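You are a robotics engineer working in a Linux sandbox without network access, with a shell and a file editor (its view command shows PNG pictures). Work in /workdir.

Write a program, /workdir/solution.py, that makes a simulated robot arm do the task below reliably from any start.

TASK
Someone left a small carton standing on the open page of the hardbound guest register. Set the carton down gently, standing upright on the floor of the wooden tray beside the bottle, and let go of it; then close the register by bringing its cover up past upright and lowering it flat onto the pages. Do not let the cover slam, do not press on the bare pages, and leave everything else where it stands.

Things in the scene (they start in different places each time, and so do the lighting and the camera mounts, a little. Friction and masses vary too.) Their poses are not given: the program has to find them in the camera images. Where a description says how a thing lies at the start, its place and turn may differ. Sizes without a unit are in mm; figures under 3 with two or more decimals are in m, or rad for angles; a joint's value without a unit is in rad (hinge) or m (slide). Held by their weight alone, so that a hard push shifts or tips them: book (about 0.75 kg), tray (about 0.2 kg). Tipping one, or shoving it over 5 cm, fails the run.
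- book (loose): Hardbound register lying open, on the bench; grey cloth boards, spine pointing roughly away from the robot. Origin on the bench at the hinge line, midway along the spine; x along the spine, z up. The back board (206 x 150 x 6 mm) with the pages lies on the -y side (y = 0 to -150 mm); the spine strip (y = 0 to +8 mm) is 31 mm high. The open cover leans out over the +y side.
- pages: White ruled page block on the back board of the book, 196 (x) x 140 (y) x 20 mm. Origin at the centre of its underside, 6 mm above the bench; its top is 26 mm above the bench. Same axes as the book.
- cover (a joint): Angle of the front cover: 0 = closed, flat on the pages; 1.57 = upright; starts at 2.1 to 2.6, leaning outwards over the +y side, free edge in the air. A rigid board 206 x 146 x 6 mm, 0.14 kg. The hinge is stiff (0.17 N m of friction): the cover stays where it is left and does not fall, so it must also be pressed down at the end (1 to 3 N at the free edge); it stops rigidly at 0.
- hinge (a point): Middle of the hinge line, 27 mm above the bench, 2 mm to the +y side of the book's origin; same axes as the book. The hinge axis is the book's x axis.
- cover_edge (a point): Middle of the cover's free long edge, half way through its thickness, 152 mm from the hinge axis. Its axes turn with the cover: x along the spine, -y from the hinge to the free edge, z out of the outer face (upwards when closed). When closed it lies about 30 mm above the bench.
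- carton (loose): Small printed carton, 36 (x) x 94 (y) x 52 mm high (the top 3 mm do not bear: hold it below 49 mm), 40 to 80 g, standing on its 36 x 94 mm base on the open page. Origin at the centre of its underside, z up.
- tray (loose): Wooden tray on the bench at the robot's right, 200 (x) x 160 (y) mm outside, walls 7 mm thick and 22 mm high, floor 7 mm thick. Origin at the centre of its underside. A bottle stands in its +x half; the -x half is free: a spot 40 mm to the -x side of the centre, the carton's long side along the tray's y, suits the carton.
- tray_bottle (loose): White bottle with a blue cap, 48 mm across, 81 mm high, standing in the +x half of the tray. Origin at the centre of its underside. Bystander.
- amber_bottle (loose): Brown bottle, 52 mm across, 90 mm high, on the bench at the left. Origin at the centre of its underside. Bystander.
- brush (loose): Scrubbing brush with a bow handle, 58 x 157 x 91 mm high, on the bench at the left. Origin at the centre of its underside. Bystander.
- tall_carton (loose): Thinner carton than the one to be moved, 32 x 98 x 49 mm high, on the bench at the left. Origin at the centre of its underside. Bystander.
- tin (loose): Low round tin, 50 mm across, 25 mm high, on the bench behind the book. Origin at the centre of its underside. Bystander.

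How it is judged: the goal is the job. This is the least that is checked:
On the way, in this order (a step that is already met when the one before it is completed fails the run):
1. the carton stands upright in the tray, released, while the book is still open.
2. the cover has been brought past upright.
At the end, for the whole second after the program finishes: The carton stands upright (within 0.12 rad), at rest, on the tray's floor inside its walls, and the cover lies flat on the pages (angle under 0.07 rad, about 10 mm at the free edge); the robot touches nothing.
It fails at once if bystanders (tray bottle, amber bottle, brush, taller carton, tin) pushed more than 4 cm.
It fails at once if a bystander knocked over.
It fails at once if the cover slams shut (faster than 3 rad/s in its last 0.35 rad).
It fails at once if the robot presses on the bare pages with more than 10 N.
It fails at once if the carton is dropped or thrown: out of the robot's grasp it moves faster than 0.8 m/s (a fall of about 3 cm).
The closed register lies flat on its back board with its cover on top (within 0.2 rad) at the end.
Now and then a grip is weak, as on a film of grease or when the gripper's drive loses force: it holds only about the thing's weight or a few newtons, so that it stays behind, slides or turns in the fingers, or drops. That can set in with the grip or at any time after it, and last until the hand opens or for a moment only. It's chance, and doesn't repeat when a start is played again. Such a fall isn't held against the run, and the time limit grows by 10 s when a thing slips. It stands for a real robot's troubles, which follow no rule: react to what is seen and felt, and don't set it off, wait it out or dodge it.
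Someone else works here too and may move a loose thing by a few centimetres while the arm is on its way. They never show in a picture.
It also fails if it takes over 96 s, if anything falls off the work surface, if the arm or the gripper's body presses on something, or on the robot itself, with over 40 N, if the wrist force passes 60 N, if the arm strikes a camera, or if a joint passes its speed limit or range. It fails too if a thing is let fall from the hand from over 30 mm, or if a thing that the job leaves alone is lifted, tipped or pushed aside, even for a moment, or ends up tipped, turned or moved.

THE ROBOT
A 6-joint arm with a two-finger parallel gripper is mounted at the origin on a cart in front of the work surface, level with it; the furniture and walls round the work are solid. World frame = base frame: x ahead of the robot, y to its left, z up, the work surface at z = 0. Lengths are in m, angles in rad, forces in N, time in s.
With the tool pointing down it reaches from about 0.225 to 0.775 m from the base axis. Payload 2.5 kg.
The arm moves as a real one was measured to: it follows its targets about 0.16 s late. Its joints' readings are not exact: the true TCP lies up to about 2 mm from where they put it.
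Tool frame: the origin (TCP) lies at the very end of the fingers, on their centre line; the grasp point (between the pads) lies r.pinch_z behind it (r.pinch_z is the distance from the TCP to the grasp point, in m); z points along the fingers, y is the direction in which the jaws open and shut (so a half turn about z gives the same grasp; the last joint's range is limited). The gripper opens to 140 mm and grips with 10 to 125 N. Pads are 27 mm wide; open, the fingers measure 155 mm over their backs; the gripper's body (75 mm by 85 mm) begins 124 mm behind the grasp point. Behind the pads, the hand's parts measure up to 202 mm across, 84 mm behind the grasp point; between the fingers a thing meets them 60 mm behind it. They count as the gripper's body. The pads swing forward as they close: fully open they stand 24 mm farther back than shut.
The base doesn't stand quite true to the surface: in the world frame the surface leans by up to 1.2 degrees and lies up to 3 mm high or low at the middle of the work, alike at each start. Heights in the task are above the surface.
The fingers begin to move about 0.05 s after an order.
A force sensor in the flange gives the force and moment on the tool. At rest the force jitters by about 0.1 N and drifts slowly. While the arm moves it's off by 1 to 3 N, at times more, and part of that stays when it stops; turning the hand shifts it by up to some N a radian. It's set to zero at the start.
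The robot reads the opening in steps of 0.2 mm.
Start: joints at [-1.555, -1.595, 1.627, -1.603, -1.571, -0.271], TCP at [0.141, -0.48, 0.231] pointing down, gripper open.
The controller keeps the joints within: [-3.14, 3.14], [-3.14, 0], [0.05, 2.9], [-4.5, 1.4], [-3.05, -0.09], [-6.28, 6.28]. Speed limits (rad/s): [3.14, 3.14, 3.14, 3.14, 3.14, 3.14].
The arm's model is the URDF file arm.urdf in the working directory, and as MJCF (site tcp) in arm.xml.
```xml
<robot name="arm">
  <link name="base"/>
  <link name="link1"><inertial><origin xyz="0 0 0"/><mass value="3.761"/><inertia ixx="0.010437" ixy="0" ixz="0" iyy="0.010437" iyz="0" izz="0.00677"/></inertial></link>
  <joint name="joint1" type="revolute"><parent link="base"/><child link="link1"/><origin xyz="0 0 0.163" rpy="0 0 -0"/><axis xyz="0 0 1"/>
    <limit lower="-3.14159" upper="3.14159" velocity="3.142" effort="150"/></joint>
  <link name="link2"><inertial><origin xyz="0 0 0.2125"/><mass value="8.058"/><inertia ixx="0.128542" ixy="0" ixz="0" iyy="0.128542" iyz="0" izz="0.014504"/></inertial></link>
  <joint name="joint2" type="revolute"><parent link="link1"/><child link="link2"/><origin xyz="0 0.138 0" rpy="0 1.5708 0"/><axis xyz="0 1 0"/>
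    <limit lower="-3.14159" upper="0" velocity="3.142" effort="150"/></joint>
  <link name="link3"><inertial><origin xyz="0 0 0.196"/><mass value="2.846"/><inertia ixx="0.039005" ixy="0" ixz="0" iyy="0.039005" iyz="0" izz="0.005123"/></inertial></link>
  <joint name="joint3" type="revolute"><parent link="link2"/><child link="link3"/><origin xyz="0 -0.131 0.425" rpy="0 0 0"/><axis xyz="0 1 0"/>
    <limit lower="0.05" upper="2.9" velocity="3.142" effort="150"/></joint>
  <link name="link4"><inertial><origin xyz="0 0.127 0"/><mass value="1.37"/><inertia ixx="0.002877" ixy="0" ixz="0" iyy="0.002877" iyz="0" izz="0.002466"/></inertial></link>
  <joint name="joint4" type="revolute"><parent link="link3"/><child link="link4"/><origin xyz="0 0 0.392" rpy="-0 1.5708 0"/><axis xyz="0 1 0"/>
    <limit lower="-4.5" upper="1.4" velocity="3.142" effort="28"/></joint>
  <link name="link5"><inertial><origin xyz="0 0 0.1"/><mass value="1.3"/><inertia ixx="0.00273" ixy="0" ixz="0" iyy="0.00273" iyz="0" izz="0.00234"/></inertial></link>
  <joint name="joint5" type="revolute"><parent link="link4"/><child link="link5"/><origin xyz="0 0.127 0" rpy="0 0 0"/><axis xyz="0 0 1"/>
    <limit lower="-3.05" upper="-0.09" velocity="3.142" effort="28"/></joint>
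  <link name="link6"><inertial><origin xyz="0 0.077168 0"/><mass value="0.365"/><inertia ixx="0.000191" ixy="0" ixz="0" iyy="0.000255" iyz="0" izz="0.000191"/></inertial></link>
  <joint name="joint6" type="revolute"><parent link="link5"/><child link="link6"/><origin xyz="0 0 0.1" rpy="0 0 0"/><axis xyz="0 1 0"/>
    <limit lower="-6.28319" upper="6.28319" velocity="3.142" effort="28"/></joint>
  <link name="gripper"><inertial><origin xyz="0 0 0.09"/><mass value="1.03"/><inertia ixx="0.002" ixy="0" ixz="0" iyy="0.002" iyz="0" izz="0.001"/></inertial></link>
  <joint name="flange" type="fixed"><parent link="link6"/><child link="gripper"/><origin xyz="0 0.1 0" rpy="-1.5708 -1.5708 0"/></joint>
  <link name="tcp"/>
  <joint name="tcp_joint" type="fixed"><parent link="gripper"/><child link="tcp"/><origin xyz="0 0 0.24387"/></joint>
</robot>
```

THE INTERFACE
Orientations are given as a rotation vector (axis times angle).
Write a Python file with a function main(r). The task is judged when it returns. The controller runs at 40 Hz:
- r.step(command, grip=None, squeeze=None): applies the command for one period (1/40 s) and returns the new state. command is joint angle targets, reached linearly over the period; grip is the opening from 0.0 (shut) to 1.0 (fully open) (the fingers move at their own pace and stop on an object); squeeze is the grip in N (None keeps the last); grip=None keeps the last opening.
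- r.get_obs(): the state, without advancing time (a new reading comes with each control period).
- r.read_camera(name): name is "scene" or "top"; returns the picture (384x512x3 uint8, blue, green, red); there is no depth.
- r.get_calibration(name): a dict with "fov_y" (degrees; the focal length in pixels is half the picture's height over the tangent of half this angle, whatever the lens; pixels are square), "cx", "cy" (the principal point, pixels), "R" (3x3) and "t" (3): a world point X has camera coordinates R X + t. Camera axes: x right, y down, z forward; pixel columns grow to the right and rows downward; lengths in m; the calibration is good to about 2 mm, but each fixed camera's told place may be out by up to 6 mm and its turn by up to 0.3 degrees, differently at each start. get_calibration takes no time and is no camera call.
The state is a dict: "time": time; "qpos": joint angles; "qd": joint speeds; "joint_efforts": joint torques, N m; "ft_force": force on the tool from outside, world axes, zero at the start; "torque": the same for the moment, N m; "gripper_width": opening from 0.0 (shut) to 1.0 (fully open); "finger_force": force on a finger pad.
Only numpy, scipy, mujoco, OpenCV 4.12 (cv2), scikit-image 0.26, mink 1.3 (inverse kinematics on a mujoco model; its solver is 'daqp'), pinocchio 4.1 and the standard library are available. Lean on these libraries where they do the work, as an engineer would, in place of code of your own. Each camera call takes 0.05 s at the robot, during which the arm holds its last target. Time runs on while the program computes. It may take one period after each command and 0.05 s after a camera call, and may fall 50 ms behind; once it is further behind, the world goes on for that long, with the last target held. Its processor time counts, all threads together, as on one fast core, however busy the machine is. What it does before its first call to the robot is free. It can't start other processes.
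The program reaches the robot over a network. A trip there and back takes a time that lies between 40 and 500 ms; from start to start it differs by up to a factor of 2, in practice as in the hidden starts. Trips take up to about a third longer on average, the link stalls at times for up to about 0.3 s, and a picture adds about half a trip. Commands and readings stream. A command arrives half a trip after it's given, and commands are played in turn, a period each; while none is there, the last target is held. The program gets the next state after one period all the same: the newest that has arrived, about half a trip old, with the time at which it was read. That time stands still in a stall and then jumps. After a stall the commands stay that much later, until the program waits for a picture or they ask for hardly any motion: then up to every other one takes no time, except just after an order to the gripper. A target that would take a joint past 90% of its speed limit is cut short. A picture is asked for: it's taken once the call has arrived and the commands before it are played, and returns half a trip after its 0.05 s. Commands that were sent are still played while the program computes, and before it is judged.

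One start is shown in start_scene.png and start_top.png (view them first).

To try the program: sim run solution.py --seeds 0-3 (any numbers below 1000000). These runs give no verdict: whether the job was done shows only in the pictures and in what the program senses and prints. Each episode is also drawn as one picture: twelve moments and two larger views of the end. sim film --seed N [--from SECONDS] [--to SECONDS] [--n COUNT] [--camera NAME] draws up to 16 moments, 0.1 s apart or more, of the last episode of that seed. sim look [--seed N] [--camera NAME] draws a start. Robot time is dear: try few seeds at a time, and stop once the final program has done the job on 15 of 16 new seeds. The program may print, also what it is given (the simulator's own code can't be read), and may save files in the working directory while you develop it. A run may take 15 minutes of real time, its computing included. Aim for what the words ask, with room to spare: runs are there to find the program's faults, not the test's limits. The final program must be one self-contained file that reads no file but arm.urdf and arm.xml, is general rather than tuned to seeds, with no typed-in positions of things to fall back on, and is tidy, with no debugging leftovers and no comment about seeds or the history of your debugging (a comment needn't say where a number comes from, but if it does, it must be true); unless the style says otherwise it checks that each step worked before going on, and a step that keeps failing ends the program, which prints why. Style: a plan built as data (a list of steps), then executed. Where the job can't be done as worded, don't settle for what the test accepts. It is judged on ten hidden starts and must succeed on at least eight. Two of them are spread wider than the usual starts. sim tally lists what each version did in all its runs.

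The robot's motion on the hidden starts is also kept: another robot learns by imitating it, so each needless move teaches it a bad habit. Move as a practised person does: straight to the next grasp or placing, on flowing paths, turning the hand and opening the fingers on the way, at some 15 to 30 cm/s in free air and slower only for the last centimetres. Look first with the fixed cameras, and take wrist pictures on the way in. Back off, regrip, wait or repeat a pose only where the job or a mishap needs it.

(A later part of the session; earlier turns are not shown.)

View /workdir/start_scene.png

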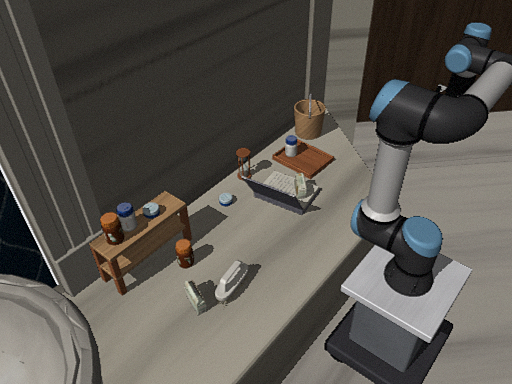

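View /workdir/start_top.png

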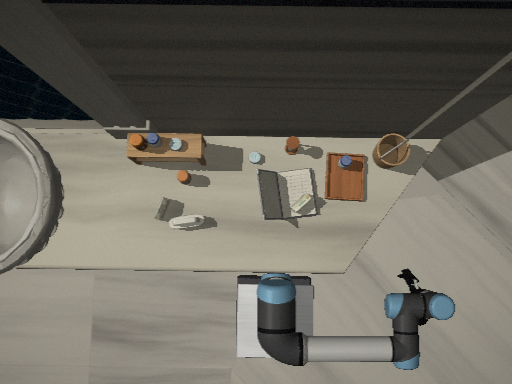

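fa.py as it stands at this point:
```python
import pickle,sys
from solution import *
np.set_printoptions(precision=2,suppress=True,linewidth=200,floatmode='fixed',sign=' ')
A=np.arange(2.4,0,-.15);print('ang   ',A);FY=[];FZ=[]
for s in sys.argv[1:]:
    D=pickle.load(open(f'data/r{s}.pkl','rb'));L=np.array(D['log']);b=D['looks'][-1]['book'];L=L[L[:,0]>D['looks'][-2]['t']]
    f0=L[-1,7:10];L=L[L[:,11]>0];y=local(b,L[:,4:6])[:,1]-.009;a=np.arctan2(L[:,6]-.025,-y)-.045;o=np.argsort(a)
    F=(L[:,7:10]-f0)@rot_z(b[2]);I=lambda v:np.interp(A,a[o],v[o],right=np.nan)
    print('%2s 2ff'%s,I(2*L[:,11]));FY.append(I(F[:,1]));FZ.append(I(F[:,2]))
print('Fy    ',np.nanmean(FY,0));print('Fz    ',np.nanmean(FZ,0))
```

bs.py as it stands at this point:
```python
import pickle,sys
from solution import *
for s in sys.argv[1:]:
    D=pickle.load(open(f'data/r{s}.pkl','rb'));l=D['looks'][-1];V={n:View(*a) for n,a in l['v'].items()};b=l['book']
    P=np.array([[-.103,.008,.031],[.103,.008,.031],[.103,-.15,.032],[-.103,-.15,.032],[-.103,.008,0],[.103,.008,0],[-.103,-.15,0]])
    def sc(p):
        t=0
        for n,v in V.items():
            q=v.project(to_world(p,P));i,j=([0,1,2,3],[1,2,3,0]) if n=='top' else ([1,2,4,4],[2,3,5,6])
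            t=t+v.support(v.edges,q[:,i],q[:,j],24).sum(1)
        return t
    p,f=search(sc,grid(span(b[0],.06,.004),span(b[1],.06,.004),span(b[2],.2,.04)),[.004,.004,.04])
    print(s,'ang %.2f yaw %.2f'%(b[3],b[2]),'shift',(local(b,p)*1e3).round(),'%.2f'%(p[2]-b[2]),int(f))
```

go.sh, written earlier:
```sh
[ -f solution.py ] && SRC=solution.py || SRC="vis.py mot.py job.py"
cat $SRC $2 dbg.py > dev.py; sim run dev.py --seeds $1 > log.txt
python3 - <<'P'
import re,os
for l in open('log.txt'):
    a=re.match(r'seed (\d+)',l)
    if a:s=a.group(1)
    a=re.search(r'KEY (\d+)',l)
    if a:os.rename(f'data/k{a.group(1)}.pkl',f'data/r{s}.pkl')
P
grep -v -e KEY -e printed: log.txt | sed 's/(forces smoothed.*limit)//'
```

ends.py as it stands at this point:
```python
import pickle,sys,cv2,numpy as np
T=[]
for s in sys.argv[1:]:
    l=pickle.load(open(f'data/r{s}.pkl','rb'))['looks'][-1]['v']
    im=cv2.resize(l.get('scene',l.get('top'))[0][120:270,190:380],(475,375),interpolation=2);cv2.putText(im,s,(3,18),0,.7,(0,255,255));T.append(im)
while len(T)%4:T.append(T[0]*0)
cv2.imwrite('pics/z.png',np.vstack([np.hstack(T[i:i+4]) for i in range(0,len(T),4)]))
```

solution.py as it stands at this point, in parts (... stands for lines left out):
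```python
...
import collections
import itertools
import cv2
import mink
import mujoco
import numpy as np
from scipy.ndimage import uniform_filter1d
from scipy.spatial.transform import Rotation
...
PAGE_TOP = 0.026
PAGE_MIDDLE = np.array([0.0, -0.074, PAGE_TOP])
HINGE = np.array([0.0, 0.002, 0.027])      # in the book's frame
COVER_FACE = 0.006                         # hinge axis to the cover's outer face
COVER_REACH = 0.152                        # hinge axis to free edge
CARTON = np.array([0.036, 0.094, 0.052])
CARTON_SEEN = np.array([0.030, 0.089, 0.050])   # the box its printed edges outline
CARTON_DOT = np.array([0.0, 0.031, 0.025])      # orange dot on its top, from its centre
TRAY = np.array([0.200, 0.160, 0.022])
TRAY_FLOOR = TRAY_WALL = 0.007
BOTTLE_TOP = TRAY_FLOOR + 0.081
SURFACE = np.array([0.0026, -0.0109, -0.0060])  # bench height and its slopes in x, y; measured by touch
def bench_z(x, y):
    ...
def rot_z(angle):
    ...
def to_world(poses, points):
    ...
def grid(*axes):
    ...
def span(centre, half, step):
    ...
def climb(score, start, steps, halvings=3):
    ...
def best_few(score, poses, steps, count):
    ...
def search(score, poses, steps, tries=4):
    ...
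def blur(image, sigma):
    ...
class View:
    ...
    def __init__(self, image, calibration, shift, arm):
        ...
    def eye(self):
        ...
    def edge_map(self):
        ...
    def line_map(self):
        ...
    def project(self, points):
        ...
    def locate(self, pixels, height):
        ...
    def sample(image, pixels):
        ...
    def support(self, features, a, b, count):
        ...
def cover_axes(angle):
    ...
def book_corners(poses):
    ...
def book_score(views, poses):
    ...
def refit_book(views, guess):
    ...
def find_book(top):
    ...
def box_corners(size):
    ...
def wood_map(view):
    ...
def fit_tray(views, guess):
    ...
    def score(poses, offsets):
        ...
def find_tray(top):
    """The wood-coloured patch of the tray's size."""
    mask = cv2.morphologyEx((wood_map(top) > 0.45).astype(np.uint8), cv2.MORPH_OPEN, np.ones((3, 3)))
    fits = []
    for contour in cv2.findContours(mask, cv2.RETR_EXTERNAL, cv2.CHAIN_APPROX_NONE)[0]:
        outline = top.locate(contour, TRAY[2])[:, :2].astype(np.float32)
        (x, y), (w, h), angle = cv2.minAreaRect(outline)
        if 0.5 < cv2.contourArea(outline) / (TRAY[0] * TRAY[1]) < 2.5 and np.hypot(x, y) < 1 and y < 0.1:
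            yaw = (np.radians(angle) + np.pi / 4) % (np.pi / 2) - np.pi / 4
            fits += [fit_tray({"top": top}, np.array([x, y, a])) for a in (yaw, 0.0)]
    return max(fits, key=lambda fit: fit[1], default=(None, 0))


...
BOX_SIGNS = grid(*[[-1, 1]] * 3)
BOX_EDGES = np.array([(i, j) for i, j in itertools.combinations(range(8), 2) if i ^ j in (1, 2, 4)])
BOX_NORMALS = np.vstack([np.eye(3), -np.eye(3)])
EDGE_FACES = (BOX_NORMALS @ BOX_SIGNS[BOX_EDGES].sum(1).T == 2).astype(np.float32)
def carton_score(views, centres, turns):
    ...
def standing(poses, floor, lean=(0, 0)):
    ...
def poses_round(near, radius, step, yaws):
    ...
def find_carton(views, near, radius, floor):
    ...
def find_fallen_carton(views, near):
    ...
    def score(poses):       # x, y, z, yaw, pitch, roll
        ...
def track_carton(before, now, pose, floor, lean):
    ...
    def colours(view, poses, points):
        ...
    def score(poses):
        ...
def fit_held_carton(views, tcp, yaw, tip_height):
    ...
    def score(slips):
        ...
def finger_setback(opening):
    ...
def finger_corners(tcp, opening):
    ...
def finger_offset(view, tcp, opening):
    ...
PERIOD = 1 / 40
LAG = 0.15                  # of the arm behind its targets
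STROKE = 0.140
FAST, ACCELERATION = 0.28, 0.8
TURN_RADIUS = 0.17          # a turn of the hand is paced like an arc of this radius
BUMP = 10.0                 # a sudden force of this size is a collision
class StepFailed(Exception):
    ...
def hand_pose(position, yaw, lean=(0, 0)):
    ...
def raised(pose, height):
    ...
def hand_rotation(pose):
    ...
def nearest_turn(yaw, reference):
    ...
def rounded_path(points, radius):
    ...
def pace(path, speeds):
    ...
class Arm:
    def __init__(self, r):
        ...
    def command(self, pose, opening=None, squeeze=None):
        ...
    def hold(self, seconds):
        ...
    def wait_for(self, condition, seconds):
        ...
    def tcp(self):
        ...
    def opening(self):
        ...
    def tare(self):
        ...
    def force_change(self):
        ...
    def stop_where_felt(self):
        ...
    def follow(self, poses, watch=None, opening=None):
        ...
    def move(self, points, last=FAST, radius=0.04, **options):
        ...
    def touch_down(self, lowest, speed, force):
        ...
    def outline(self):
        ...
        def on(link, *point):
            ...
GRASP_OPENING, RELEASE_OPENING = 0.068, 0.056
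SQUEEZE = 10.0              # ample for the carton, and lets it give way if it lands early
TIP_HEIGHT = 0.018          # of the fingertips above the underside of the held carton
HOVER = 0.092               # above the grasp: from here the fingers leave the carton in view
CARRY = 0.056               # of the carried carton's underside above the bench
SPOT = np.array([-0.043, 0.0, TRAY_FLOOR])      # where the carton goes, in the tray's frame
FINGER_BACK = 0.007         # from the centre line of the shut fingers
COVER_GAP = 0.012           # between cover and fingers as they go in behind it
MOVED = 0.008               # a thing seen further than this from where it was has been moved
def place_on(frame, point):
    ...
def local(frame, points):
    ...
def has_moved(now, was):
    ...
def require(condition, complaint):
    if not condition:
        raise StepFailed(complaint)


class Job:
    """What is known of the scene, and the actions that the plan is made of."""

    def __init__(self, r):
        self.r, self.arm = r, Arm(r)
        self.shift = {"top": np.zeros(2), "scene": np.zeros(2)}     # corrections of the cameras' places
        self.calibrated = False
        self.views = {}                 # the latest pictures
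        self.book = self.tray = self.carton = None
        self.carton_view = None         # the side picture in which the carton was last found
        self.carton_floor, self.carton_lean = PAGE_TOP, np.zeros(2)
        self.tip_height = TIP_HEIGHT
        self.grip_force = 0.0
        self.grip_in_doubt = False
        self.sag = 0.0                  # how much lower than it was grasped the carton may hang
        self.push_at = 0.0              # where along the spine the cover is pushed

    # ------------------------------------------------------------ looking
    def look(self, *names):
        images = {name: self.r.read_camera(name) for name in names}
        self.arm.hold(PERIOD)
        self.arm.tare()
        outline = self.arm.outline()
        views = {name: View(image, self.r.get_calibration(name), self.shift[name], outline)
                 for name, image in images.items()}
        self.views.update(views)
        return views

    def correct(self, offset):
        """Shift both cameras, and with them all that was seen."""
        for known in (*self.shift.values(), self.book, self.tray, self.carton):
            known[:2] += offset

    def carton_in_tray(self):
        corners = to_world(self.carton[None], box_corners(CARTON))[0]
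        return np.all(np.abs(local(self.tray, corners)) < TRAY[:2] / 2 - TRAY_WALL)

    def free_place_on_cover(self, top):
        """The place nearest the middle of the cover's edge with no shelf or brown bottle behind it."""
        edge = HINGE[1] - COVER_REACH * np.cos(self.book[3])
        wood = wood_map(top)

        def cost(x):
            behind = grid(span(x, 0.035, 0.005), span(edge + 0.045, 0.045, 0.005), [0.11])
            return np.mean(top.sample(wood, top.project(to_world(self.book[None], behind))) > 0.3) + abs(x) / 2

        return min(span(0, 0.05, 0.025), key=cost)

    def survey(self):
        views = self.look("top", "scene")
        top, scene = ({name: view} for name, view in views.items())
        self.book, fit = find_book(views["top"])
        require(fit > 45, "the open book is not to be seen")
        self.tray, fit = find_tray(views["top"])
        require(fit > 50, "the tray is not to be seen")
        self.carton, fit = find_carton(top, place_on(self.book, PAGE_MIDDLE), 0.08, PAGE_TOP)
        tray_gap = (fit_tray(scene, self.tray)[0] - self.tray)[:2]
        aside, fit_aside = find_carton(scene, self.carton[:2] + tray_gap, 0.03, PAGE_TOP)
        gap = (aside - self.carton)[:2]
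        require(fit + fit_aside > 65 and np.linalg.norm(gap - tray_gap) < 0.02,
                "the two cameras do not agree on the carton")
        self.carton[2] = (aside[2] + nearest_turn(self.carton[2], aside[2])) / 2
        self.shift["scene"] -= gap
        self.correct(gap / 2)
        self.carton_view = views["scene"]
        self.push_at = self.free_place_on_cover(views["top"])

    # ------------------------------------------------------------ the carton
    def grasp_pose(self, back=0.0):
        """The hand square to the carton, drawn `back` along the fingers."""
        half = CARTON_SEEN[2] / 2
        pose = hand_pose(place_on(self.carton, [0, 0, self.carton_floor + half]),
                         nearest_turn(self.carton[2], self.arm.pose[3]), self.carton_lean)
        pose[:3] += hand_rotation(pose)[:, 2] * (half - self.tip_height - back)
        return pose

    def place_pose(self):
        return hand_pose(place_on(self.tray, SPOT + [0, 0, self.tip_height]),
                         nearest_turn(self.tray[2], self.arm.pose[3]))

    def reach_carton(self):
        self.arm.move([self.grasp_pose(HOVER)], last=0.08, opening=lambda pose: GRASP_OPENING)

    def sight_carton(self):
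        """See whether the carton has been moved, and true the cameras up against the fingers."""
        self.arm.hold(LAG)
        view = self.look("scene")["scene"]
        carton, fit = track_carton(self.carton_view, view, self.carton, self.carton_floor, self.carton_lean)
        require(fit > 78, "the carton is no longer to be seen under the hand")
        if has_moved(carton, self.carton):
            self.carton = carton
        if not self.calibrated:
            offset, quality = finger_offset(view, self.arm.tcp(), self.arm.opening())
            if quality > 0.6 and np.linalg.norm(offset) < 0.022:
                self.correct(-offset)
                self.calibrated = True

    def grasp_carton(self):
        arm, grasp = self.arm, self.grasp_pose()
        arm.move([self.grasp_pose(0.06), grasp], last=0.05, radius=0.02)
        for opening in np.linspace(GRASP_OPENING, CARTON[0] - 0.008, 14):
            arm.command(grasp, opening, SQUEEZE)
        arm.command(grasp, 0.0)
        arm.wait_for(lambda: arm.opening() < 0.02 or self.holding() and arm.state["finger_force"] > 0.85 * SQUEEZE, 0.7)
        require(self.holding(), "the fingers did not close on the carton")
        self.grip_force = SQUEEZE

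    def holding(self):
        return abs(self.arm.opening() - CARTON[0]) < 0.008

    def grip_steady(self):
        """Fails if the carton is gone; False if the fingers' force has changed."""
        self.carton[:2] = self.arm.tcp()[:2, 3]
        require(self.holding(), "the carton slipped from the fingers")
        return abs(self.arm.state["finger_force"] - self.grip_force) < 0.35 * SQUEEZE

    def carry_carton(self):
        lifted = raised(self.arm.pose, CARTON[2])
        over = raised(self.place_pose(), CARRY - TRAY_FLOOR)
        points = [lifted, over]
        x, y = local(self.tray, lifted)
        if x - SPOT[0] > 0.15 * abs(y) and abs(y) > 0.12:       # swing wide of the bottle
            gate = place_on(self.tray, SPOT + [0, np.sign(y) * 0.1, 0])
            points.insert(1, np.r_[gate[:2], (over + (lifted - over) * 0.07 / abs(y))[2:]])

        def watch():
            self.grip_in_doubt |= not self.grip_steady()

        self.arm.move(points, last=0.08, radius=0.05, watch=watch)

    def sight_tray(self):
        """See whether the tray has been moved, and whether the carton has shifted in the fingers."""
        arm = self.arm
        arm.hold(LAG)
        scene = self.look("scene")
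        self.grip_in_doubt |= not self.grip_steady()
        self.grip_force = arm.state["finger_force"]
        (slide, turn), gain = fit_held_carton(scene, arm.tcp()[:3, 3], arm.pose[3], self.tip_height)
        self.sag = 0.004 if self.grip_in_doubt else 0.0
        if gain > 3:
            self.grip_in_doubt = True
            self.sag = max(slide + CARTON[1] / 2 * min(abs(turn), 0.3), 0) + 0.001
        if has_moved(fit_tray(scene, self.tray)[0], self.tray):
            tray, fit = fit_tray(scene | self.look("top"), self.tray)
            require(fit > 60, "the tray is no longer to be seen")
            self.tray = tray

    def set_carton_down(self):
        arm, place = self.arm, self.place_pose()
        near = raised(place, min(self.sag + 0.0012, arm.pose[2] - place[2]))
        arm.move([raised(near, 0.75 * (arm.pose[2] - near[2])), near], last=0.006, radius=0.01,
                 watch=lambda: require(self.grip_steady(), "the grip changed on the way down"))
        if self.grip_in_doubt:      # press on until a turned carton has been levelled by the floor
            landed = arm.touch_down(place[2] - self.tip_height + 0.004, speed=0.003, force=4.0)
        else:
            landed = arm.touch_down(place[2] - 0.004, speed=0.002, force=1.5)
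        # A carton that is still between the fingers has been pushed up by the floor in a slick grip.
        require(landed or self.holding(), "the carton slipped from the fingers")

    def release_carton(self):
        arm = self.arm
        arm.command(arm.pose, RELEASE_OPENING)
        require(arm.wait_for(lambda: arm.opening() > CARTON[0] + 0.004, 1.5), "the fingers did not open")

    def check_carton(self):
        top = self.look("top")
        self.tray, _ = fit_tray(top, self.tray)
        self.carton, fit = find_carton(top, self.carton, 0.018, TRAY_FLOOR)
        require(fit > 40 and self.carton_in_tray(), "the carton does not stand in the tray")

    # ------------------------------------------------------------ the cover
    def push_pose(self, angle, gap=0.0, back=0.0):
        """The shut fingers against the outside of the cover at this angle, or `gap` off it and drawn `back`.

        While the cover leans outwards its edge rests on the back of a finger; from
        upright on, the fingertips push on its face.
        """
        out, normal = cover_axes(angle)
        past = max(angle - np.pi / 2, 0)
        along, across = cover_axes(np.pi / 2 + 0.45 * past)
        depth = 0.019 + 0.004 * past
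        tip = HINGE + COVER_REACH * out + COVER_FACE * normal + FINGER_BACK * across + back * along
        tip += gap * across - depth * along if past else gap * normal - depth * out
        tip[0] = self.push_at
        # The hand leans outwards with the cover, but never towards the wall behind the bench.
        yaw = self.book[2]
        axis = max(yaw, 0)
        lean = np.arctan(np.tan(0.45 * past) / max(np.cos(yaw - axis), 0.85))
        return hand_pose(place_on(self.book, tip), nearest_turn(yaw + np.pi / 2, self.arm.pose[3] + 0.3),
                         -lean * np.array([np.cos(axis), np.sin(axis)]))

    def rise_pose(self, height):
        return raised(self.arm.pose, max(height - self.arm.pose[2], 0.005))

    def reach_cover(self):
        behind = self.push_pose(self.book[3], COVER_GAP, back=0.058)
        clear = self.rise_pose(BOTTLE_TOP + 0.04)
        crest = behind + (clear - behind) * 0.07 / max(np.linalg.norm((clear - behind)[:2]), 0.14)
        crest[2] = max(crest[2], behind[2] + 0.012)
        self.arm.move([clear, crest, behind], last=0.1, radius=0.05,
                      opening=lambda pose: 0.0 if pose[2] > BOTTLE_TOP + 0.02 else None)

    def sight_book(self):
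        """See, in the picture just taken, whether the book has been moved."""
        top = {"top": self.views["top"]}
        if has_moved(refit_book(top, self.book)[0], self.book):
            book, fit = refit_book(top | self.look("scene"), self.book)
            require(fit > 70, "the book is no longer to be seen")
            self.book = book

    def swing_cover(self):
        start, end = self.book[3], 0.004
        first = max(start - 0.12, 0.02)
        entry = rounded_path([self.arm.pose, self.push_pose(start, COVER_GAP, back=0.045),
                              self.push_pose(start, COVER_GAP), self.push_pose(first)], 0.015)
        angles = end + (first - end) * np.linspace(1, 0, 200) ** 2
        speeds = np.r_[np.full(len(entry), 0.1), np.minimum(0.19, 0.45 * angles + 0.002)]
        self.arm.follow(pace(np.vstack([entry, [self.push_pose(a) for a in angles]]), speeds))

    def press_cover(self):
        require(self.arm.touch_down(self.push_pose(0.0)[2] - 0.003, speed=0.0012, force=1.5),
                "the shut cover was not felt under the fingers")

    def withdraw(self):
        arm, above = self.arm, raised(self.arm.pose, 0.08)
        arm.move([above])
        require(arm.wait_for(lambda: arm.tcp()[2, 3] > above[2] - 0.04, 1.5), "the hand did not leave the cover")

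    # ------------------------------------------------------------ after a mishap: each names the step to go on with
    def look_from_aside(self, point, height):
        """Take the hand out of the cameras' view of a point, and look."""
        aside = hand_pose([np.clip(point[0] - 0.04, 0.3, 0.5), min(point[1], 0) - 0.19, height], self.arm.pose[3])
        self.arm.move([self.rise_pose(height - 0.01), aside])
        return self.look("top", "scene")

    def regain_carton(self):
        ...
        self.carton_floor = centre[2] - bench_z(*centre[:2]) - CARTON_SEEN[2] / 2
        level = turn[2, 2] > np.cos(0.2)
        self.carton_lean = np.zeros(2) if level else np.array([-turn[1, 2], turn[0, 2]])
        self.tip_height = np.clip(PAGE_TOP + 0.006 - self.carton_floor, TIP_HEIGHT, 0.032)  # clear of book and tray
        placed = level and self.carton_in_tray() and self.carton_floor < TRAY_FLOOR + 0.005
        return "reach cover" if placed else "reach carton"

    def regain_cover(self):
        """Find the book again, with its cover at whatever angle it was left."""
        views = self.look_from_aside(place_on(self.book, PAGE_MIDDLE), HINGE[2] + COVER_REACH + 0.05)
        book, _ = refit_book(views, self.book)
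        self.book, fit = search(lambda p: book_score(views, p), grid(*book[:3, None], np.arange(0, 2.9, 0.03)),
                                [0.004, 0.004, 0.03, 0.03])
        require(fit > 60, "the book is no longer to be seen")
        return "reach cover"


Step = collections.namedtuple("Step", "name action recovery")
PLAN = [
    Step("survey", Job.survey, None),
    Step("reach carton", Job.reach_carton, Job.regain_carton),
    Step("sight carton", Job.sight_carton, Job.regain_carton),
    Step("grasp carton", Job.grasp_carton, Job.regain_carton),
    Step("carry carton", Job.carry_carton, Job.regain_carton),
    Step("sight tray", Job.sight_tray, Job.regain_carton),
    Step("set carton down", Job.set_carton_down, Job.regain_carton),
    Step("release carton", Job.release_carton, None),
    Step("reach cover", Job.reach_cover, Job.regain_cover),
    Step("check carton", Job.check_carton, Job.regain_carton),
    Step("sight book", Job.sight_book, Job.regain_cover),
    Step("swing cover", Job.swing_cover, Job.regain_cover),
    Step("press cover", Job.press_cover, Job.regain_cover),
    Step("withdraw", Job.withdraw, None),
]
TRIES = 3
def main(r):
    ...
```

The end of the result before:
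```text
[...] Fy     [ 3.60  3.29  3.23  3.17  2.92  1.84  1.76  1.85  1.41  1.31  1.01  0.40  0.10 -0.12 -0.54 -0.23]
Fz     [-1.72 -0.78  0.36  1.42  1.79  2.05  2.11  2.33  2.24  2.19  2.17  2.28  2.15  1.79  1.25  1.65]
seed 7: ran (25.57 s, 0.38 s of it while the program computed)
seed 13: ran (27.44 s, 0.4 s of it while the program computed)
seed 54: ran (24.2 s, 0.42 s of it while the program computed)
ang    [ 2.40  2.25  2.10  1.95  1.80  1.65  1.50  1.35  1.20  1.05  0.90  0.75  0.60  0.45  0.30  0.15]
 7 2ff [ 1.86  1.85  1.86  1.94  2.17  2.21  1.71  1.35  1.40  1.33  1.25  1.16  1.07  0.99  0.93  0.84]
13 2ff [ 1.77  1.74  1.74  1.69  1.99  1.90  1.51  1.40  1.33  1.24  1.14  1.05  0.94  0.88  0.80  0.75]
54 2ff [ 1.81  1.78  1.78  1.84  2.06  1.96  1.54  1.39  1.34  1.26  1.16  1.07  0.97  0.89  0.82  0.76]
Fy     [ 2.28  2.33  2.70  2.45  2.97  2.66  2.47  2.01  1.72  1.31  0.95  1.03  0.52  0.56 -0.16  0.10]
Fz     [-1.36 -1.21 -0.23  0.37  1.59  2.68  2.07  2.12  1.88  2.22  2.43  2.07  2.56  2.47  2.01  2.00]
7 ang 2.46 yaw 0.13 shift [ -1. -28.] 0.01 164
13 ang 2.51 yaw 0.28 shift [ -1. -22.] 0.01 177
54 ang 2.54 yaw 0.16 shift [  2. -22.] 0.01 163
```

```bash
cd /workdir; cp data/r53.pkl data/c53.pkl; cp data/r55.pkl data/c55.pkl; python3 - <<'E'
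s=open('solution.py').read()
def rep(a,b):
    global s
    assert a in s,a
    s=s.replace(a,b)
rep('''upright on, the fingertips push on its face.
''','''upright on, the fingertips push on its face. The fingers slide a little away from the
        hinge on the way up and towards it on the way down: their friction then works against
        the sideways push, which would otherwise drag the book along the bench.
''')
rep("0.45 * past)\n        depth = 0.019 + 0.004 * past","past / 2)\n        depth = np.interp(angle, [0, 1.35, np.pi / 2, 2.1, 2.6], [0.024, 0.009, 0.011, 0.021, 0.028])")
rep("np.tan(0.45 * past)","np.tan(past / 2)")
a=s.index("        first = max(start - 0.12");b=s.index("        self.arm.follow(pace(np.vstack([entry")
s=s[:a]+'''        first = start - 0.02
        entry = rounded_path([self.arm.pose, self.push_pose(start, COVER_GAP, back=0.045),
                              self.push_pose(start, COVER_GAP, back=-0.003), self.push_pose(start + 0.03),
                              self.push_pose(first)], 0.012)
        angles = end + (first - end) * np.linspace(1, 0, 200) ** 2
        speeds = np.r_[0.05 + 2 * np.linalg.norm(entry[:, :3] - entry[-1, :3], axis=1),
                       np.interp(angles, [0, 0.35, 0.9, 1.4], [0.002, 0.16, 0.16, 0.1])]
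'''+s[b:]
rep("COVER_GAP, back=0.058","COVER_GAP, back=0.06")
open('solution.py','w').write(s)
E
bash go.sh 7,13,54,23,50,21 | grep -E '^seed.*(ran|stop)|failed|peaks|w -?0.0$'; python3 fa.py 7 13 54 23 50 21; python3 bs.py 7 13 54 23 50 21
```

```text
seed 7: ran (22.82 s, 0.3 s of it while the program computed)
  peaks : {'wrist_N': 10.1, 'joint_speed': 0.32}
         touch True after 0.62 mm 1.03 s w 0.0
seed 13: ran (25.67 s, 0.28 s of it while the program computed)
  peaks : {'wrist_N': 16.9, 'joint_speed': 0.45}
         touch True after 0.55 mm 1.02 s w 0.0
seed 54: ran (21.32 s, 0.27 s of it while the program computed)
  peaks : {'wrist_N': 6.1, 'joint_speed': 0.67}
         touch True after 0.62 mm 1.05 s w 0.0
seed 23: ran (21.4 s, 0.33 s of it while the program computed)
  peaks : {'wrist_N': 7.48, 'joint_speed': 0.42}
         touch True after 0.62 mm 0.97 s w 0.0
seed 50: ran (20.35 s, 0.27 s of it while the program computed)
  peaks : {'wrist_N': 6.32, 'joint_speed': 0.49}
         touch True after 0.61 mm 0.98 s w 0.0
seed 21: ran (23.6 s, 0.42 s of it while the program computed)
  peaks : {'wrist_N': 14.31, 'joint_speed': 0.62}
         touch True after 0.62 mm 1.05 s w 0.0
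ang    [ 2.40  2.25  2.10  1.95  1.80  1.65  1.50  1.35  1.20  1.05  0.90  0.75  0.60  0.45  0.30  0.15]
 7 2ff [ 1.34  1.31  1.30  1.28  1.24  1.21  1.24  1.27  1.21  1.15  1.08  1.01  0.95  0.89  0.78  0.68]
13 2ff [ 1.34  1.31  1.29  1.24  1.26  1.24  1.24  1.18  1.15  1.08  1.01  0.94  0.87  0.80  0.74  0.63]
54 2ff [ 1.34  1.33  1.29  1.28  1.25  1.22  1.24  1.24  1.18  1.11  1.05  0.97  0.91  0.85  0.74  0.66]
23 2ff [ 1.44  1.34  1.28  1.26  1.24  1.22  1.23  1.16  1.15  1.08  1.01  0.93  0.87  0.81  0.71  0.63]
50 2ff [  nan  1.34  1.29  1.29  1.26  1.23  1.24  1.18  1.15  1.08  1.01  0.93  0.87  0.82  0.73  0.62]
21 2ff [ 1.52  1.43  1.29  1.25  1.21  1.20  1.22  1.28  1.22  1.16  1.09  1.02  0.96  0.90  0.80  0.69]
Fy     [ 1.18  0.85  1.16  1.34  1.79  1.45  1.59  1.65  1.50  1.26  0.26  0.23  0.00 -0.11 -0.60 -0.43]
Fz     [-3.20 -2.46 -2.00 -1.29 -1.30 -0.89 -0.79  1.21  2.28  2.33  1.91  1.91  1.69  1.57  1.56  0.99]
7 ang 2.46 yaw 0.13 shift [-0. -4.] 0.00 170
13 ang 2.51 yaw 0.28 shift [-1. -2.] 0.01 184
54 ang 2.54 yaw 0.16 shift [ 1. -3.] 0.01 170
23 ang 2.41 yaw -0.41 shift [-3. -3.] 0.01 154
50 ang 2.26 yaw 0.54 shift [ 1. -1.] 0.01 162
21 ang 2.57 yaw -0.69 shift [-0. -4.] -0.01 144
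```

```bash
cd /workdir; python3 - <<'E'
s=open('solution.py').read()
def rep(a,b):
    global s
    assert a in s,a
    s=s.replace(a,b)
a=s.index("    def regain_cover");b=s.index("Step = collections")
s=s[:a]+'''    def regain_cover(self):
        """Find the book again and go back to the start of the swing, which meets the cover at any angle."""
        height = HINGE[2] + COVER_REACH + 0.04
        views = self.look_from_aside(place_on(self.book, PAGE_MIDDLE), height)
        self.book, fit = refit_book(views, self.book)
        require(fit > 60, "the book is no longer to be seen")
        wider = grid(*self.book[:3, None], self.book[3] + np.arange(0, 0.5, 0.02))
        fits = book_score(views, wider)
        if fits.max() > fit + 12:       # the cover has been knocked further open
            self.book = wider[np.argmax(fits)]
        behind = self.push_pose(self.book[3], COVER_GAP, back=0.06)
        self.arm.move([raised(behind, height - behind[2]), behind], last=0.1)
        return "swing cover"


'''+s[b:]
rep("(x, y), (w, h), angle","(x, y), _, angle")
rep('''        # A carton that is still between the fingers has been pushed up by the floor in a slick grip.
''','''        # In a slick grip the floor pushes the carton up between the fingers without being felt.
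''')
rep('''    # ------------------------------------------------------------ after a mishap: each names the step to go on with
''','''    # ------------------------------------------------------------ recoveries name the step to go on with
''')
open('solution.py','w').write(s)
E
: > data/cnt; bash go.sh 53-55 ex4.py | grep -E '^seed.*(ran|stop)|peaks|failed|Stopp|Done|rror'; python3 bs.py 53 54 55
bash go.sh 11,56-62 | grep -E '^seed.*(ran|stop)|peaks|failed|Stopp|Done|rror|push_at'; python3 bs.py 11 $(seq 56 62); sim tally | tail -4; sim film --seed 11 --from 13.8 --to 18.3 --n 16
```

```text
seed 53: ran (30.02 s, 0.4 s of it while the program computed)
  peaks : {'wrist_N': 6.8, 'joint_speed': 0.46}
    'swing cover' failed: injected 42
    Done: the carton stands in the tray and the register is shut.
seed 54: ran (28.08 s, 0.49 s of it while the program computed)
  peaks : {'wrist_N': 5.97, 'joint_speed': 0.67}
    'swing cover' failed: injected 70
    Done: the carton stands in the tray and the register is shut.
seed 55: ran (28.91 s, 0.4 s of it while the program computed)
  peaks : {'wrist_N': 8.29, 'joint_speed': 0.43}
    'swing cover' failed: injected 56
    Done: the carton stands in the tray and the register is shut.
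53 ang 2.59 yaw 0.41 shift [-1.  1.] 0.00 179
54 ang 2.54 yaw 0.15 shift [-1. -1.] 0.01 171
55 ang 2.13 yaw 0.31 shift [-1. -2.] 0.01 169
seed 11: ran (21.94 s, 0.39 s of it while the program computed)
  peaks : {'wrist_N': 7.45, 'joint_speed': 0.25}
    Done: the carton stands in the tray and the register is shut.
    push_at 0.0 sag 0.0
seed 56: ran (21.42 s, 0.31 s of it while the program computed)
  peaks : {'wrist_N': 12.71, 'joint_speed': 0.27}
    Done: the carton stands in the tray and the register is shut.
    push_at 0.0 sag 0.0
seed 57: ran (22.0 s, 0.37 s of it while the program computed)
  peaks : {'wrist_N': 8.74, 'joint_speed': 0.22}
    Done: the carton stands in the tray and the register is shut.
    push_at 0.0 sag 0.0
seed 58: ran (22.8 s, 0.31 s of it while the program computed)
  peaks : {'wrist_N': 8.56, 'joint_speed': 0.21}
    Done: the carton stands in the tray and the register is shut.
    push_at 0.0 sag 0.0
seed 59: ran (21.24 s, 0.34 s of it while the program computed)
  peaks : {'wrist_N': 7.47, 'joint_speed': 0.24}
    Done: the carton stands in the tray and the register is shut.
    push_at 0.0 sag 0.0
seed 60: ran (22.63 s, 0.33 s of it while the program computed)
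  peaks : {'wrist_N': 9.91, 'joint_speed': 0.43}
    Done: the carton stands in the tray and the register is shut.
    push_at 0.0 sag 0.0
seed 61: ran (21.36 s, 0.35 s of it while the program computed)
  peaks : {'wrist_N': 5.52, 'joint_speed': 0.55}
    Done: the carton stands in the tray and the register is shut.
    push_at 0.0 sag 0.0
seed 62: ran (22.85 s, 0.33 s of it while the program computed)
  peaks : {'wrist_N': 8.54, 'joint_speed': 0.53}
    Done: the carton stands in the tray and the register is shut.
    push_at 0.0 sag 0.0
11 ang 2.53 yaw 0.12 shift [-1. -1.] 0.01 165
56 ang 2.39 yaw 0.05 shift [-2.  2.] 0.01 154
57 ang 2.23 yaw -0.13 shift [-2. -3.] 0.00 175
58 ang 2.36 yaw -0.26 shift [-1. -2.] 0.00 160
59 ang 2.14 yaw -0.37 shift [-0.  2.] 0.01 176
60 ang 2.27 yaw 0.38 shift [ 1. -3.] 0.02 165
61 ang 2.18 yaw 0.42 shift [-0. -2.] 0.01 177
62 ang 2.46 yaw -0.03 shift [-2. -2.] 0.01 193
version 14, dev.py: 6 runs, on seeds 7,13,21,23,50,54; peak wrist force 17 N, highest fall 0 mm, largest shift of a thing to be left alone 0 mm
version 15, dev.py: 3 runs, on seeds 53-55; peak wrist force 8 N, highest fall 0 mm, largest shift of a thing to be left alone 0 mm
version 16, dev.py: 8 runs, on seeds 11,56-62; peak wrist force 13 N, highest fall 0 mm, largest shift of a thing to be left alone 0 mm
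The program as it stands hasn't run.
picture: /workdir/pics/part_3_11.png
```

View /workdir/pics/part_3_11.png

```bash
cd /workdir; sim run solution.py --seeds 1000-1015 > final.txt; grep -vE 'drawn|printed' final.txt | sed 's/(forces smoothed.*limit)//'; sim tally | tail -2; python3 - <<'E'
import re,cv2,numpy as np
T=[]
for s,f in re.findall(r'seed (\d+) drawn, picture: (\S+)',open('final.txt').read()):
    im=cv2.resize(cv2.imread(f)[800:1000,780:1050],(486,360),interpolation=2);cv2.putText(im,s,(3,18),0,.7,(0,255,255));T.append(im)
print(len(T))
while len(T)%4:T.append(T[0]*0)
cv2.imwrite('pics/z.png',np.vstack([np.hstack(T[i:i+4]) for i in range(0,len(T),4)]))
E
```

View /workdir/pics/z.png

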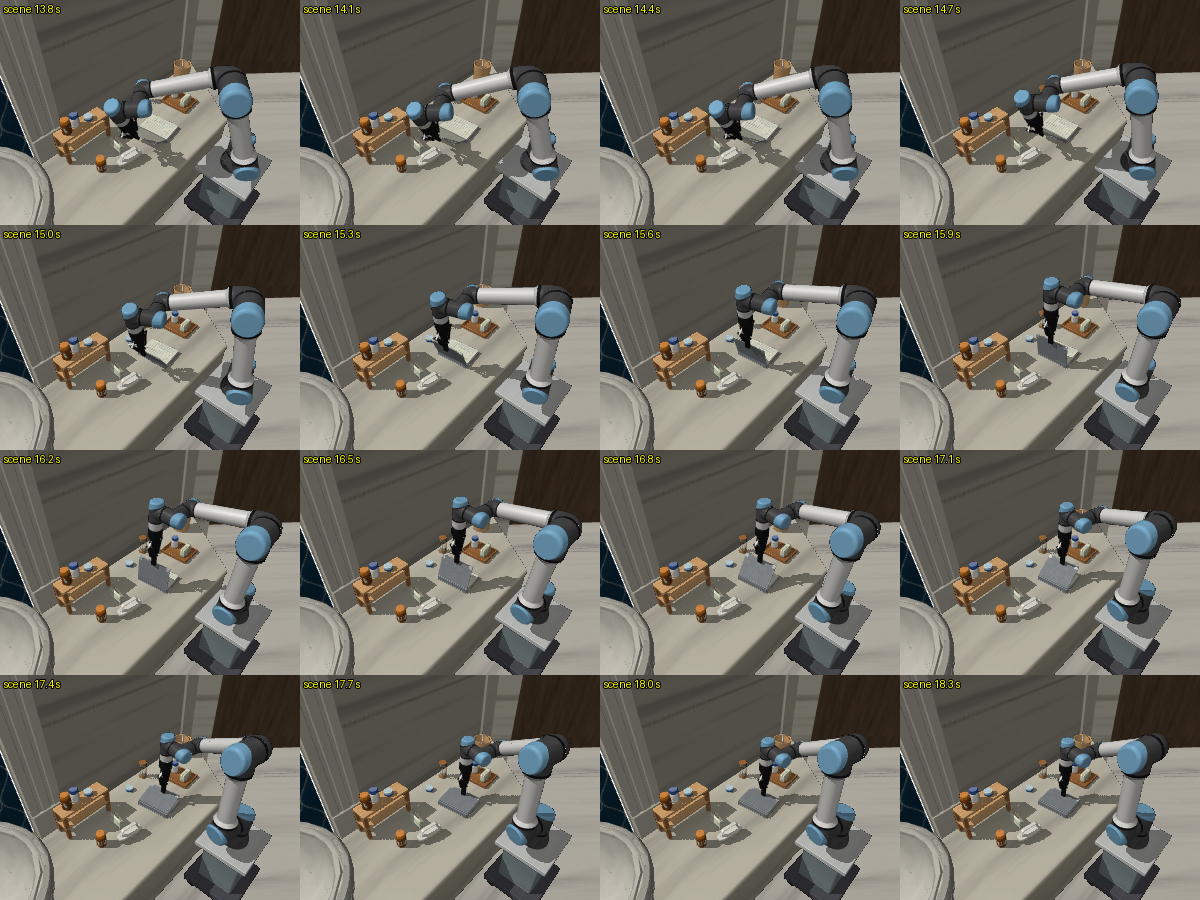

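```text
seed 1000: ran (21.68 s, 0.49 s of it while the program computed)
  peaks : {'wrist_N': 5.62, 'joint_speed': 0.4}
    Done: the carton stands in the tray and the register is shut.
seed 1001: ran (21.15 s, 0.3 s of it while the program computed)
  peaks : {'wrist_N': 7.08, 'joint_speed': 0.56}
    Done: the carton stands in the tray and the register is shut.
seed 1002: ran (21.48 s, 0.33 s of it while the program computed)
  peaks : {'wrist_N': 8.61, 'joint_speed': 0.59}
    Done: the carton stands in the tray and the register is shut.
seed 1003: ran (20.54 s, 0.33 s of it while the program computed)
  peaks : {'wrist_N': 6.75, 'joint_speed': 0.71}
    Done: the carton stands in the tray and the register is shut.
seed 1004: ran (21.47 s, 0.3 s of it while the program computed)
  peaks : {'wrist_N': 8.87, 'joint_speed': 0.58}
    Done: the carton stands in the tray and the register is shut.
seed 1005: ran (21.43 s, 0.31 s of it while the program computed)
  peaks : {'wrist_N': 10.08, 'joint_speed': 0.22}
    Done: the carton stands in the tray and the register is shut.
seed 1006: ran (20.76 s, 0.31 s of it while the program computed)
  peaks : {'wrist_N': 8.27, 'joint_speed': 0.25}
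    Done: the carton stands in the tray and the register is shut.
seed 1007: ran (20.05 s, 0.31 s of it while the program computed)
  peaks : {'wrist_N': 8.13, 'joint_speed': 0.34}
    Done: the carton stands in the tray and the register is shut.
seed 1008: ran (21.27 s, 0.32 s of it while the program computed)
  peaks : {'wrist_N': 6.92, 'joint_speed': 0.46}
    Done: the carton stands in the tray and the register is shut.
seed 1009: ran (21.78 s, 0.31 s of it while the program computed)
  peaks : {'wrist_N': 13.57, 'joint_speed': 0.23}
    Done: the carton stands in the tray and the register is shut.
seed 1010: ran (19.47 s, 0.3 s of it while the program computed)
  peaks : {'wrist_N': 6.84, 'joint_speed': 0.55}
    Done: the carton stands in the tray and the register is shut.
seed 1011: ran (22.41 s, 0.3 s of it while the program computed)
  peaks : {'wrist_N': 10.62, 'joint_speed': 0.56}
    Done: the carton stands in the tray and the register is shut.
seed 1012: ran (20.32 s, 0.29 s of it while the program computed)
  peaks : {'wrist_N': 6.87, 'joint_speed': 0.67}
    Done: the carton stands in the tray and the register is shut.
seed 1013: ran (20.74 s, 0.33 s of it while the program computed)
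  peaks : {'wrist_N': 6.47, 'joint_speed': 0.24}
    Done: the carton stands in the tray and the register is shut.
seed 1014: ran (21.52 s, 0.35 s of it while the program computed)
  peaks : {'wrist_N': 7.87, 'joint_speed': 0.32}
    Done: the carton stands in the tray and the register is shut.
seed 1015: ran (20.87 s, 0.33 s of it while the program computed)
  peaks : {'wrist_N': 9.18, 'joint_speed': 0.23}
    Done: the carton stands in the tray and the register is shut.
16 run
version 16, dev.py: 8 runs, on seeds 11,56-62; peak wrist force 13 N, highest fall 0 mm, largest shift of a thing to be left alone 0 mm
version 17, solution.py as it stands: 16 runs, on seeds 1000-1015; peak wrist force 14 N, highest fall 0 mm, largest shift of a thing to be left alone 0 mm
16
```

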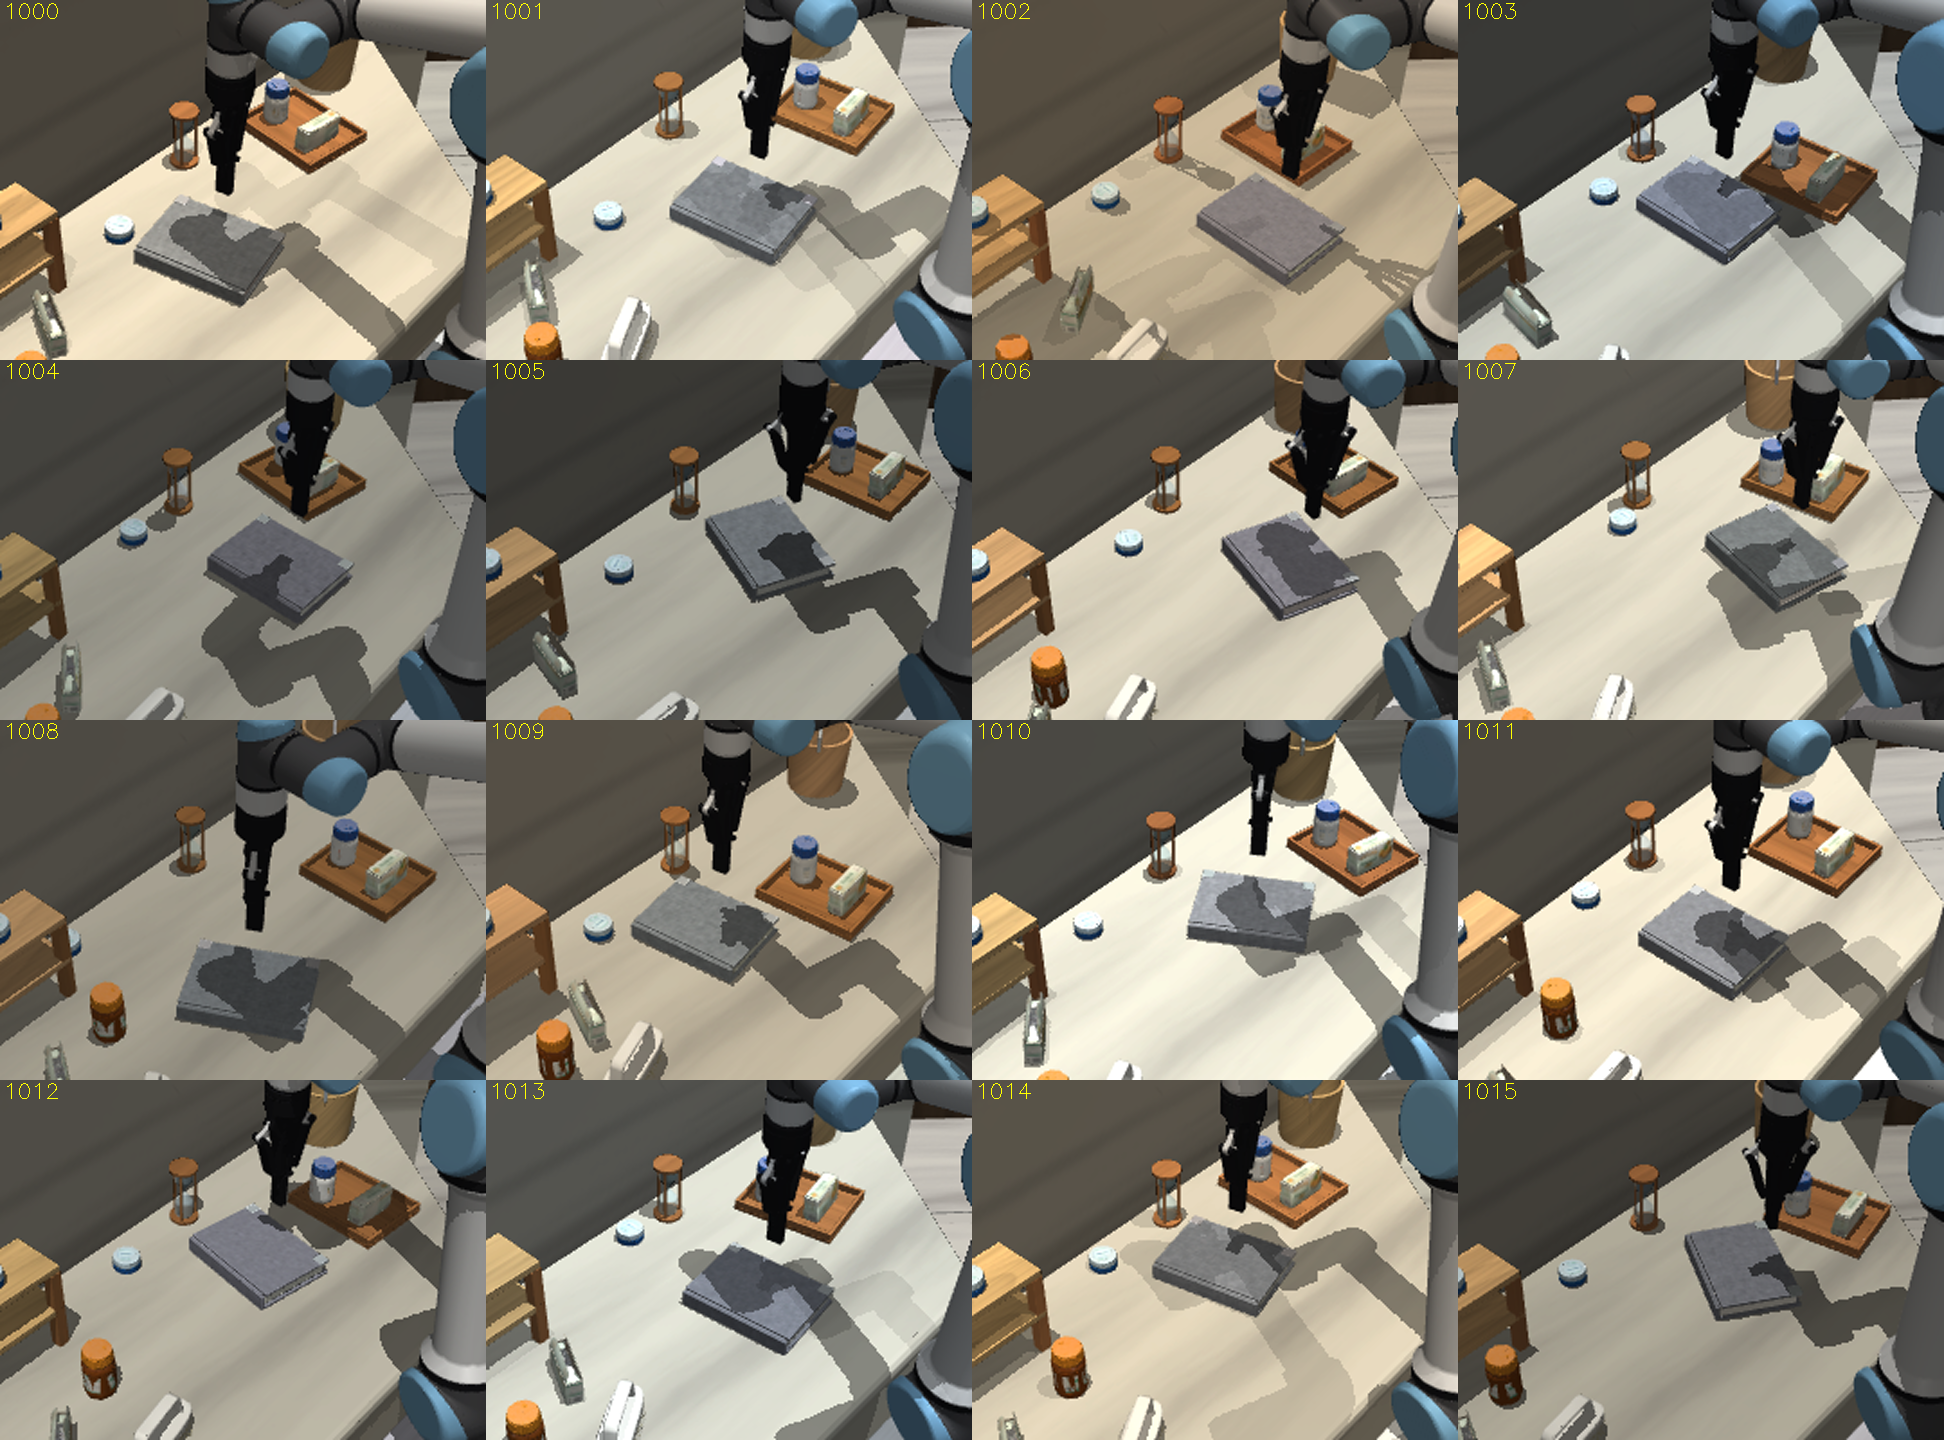

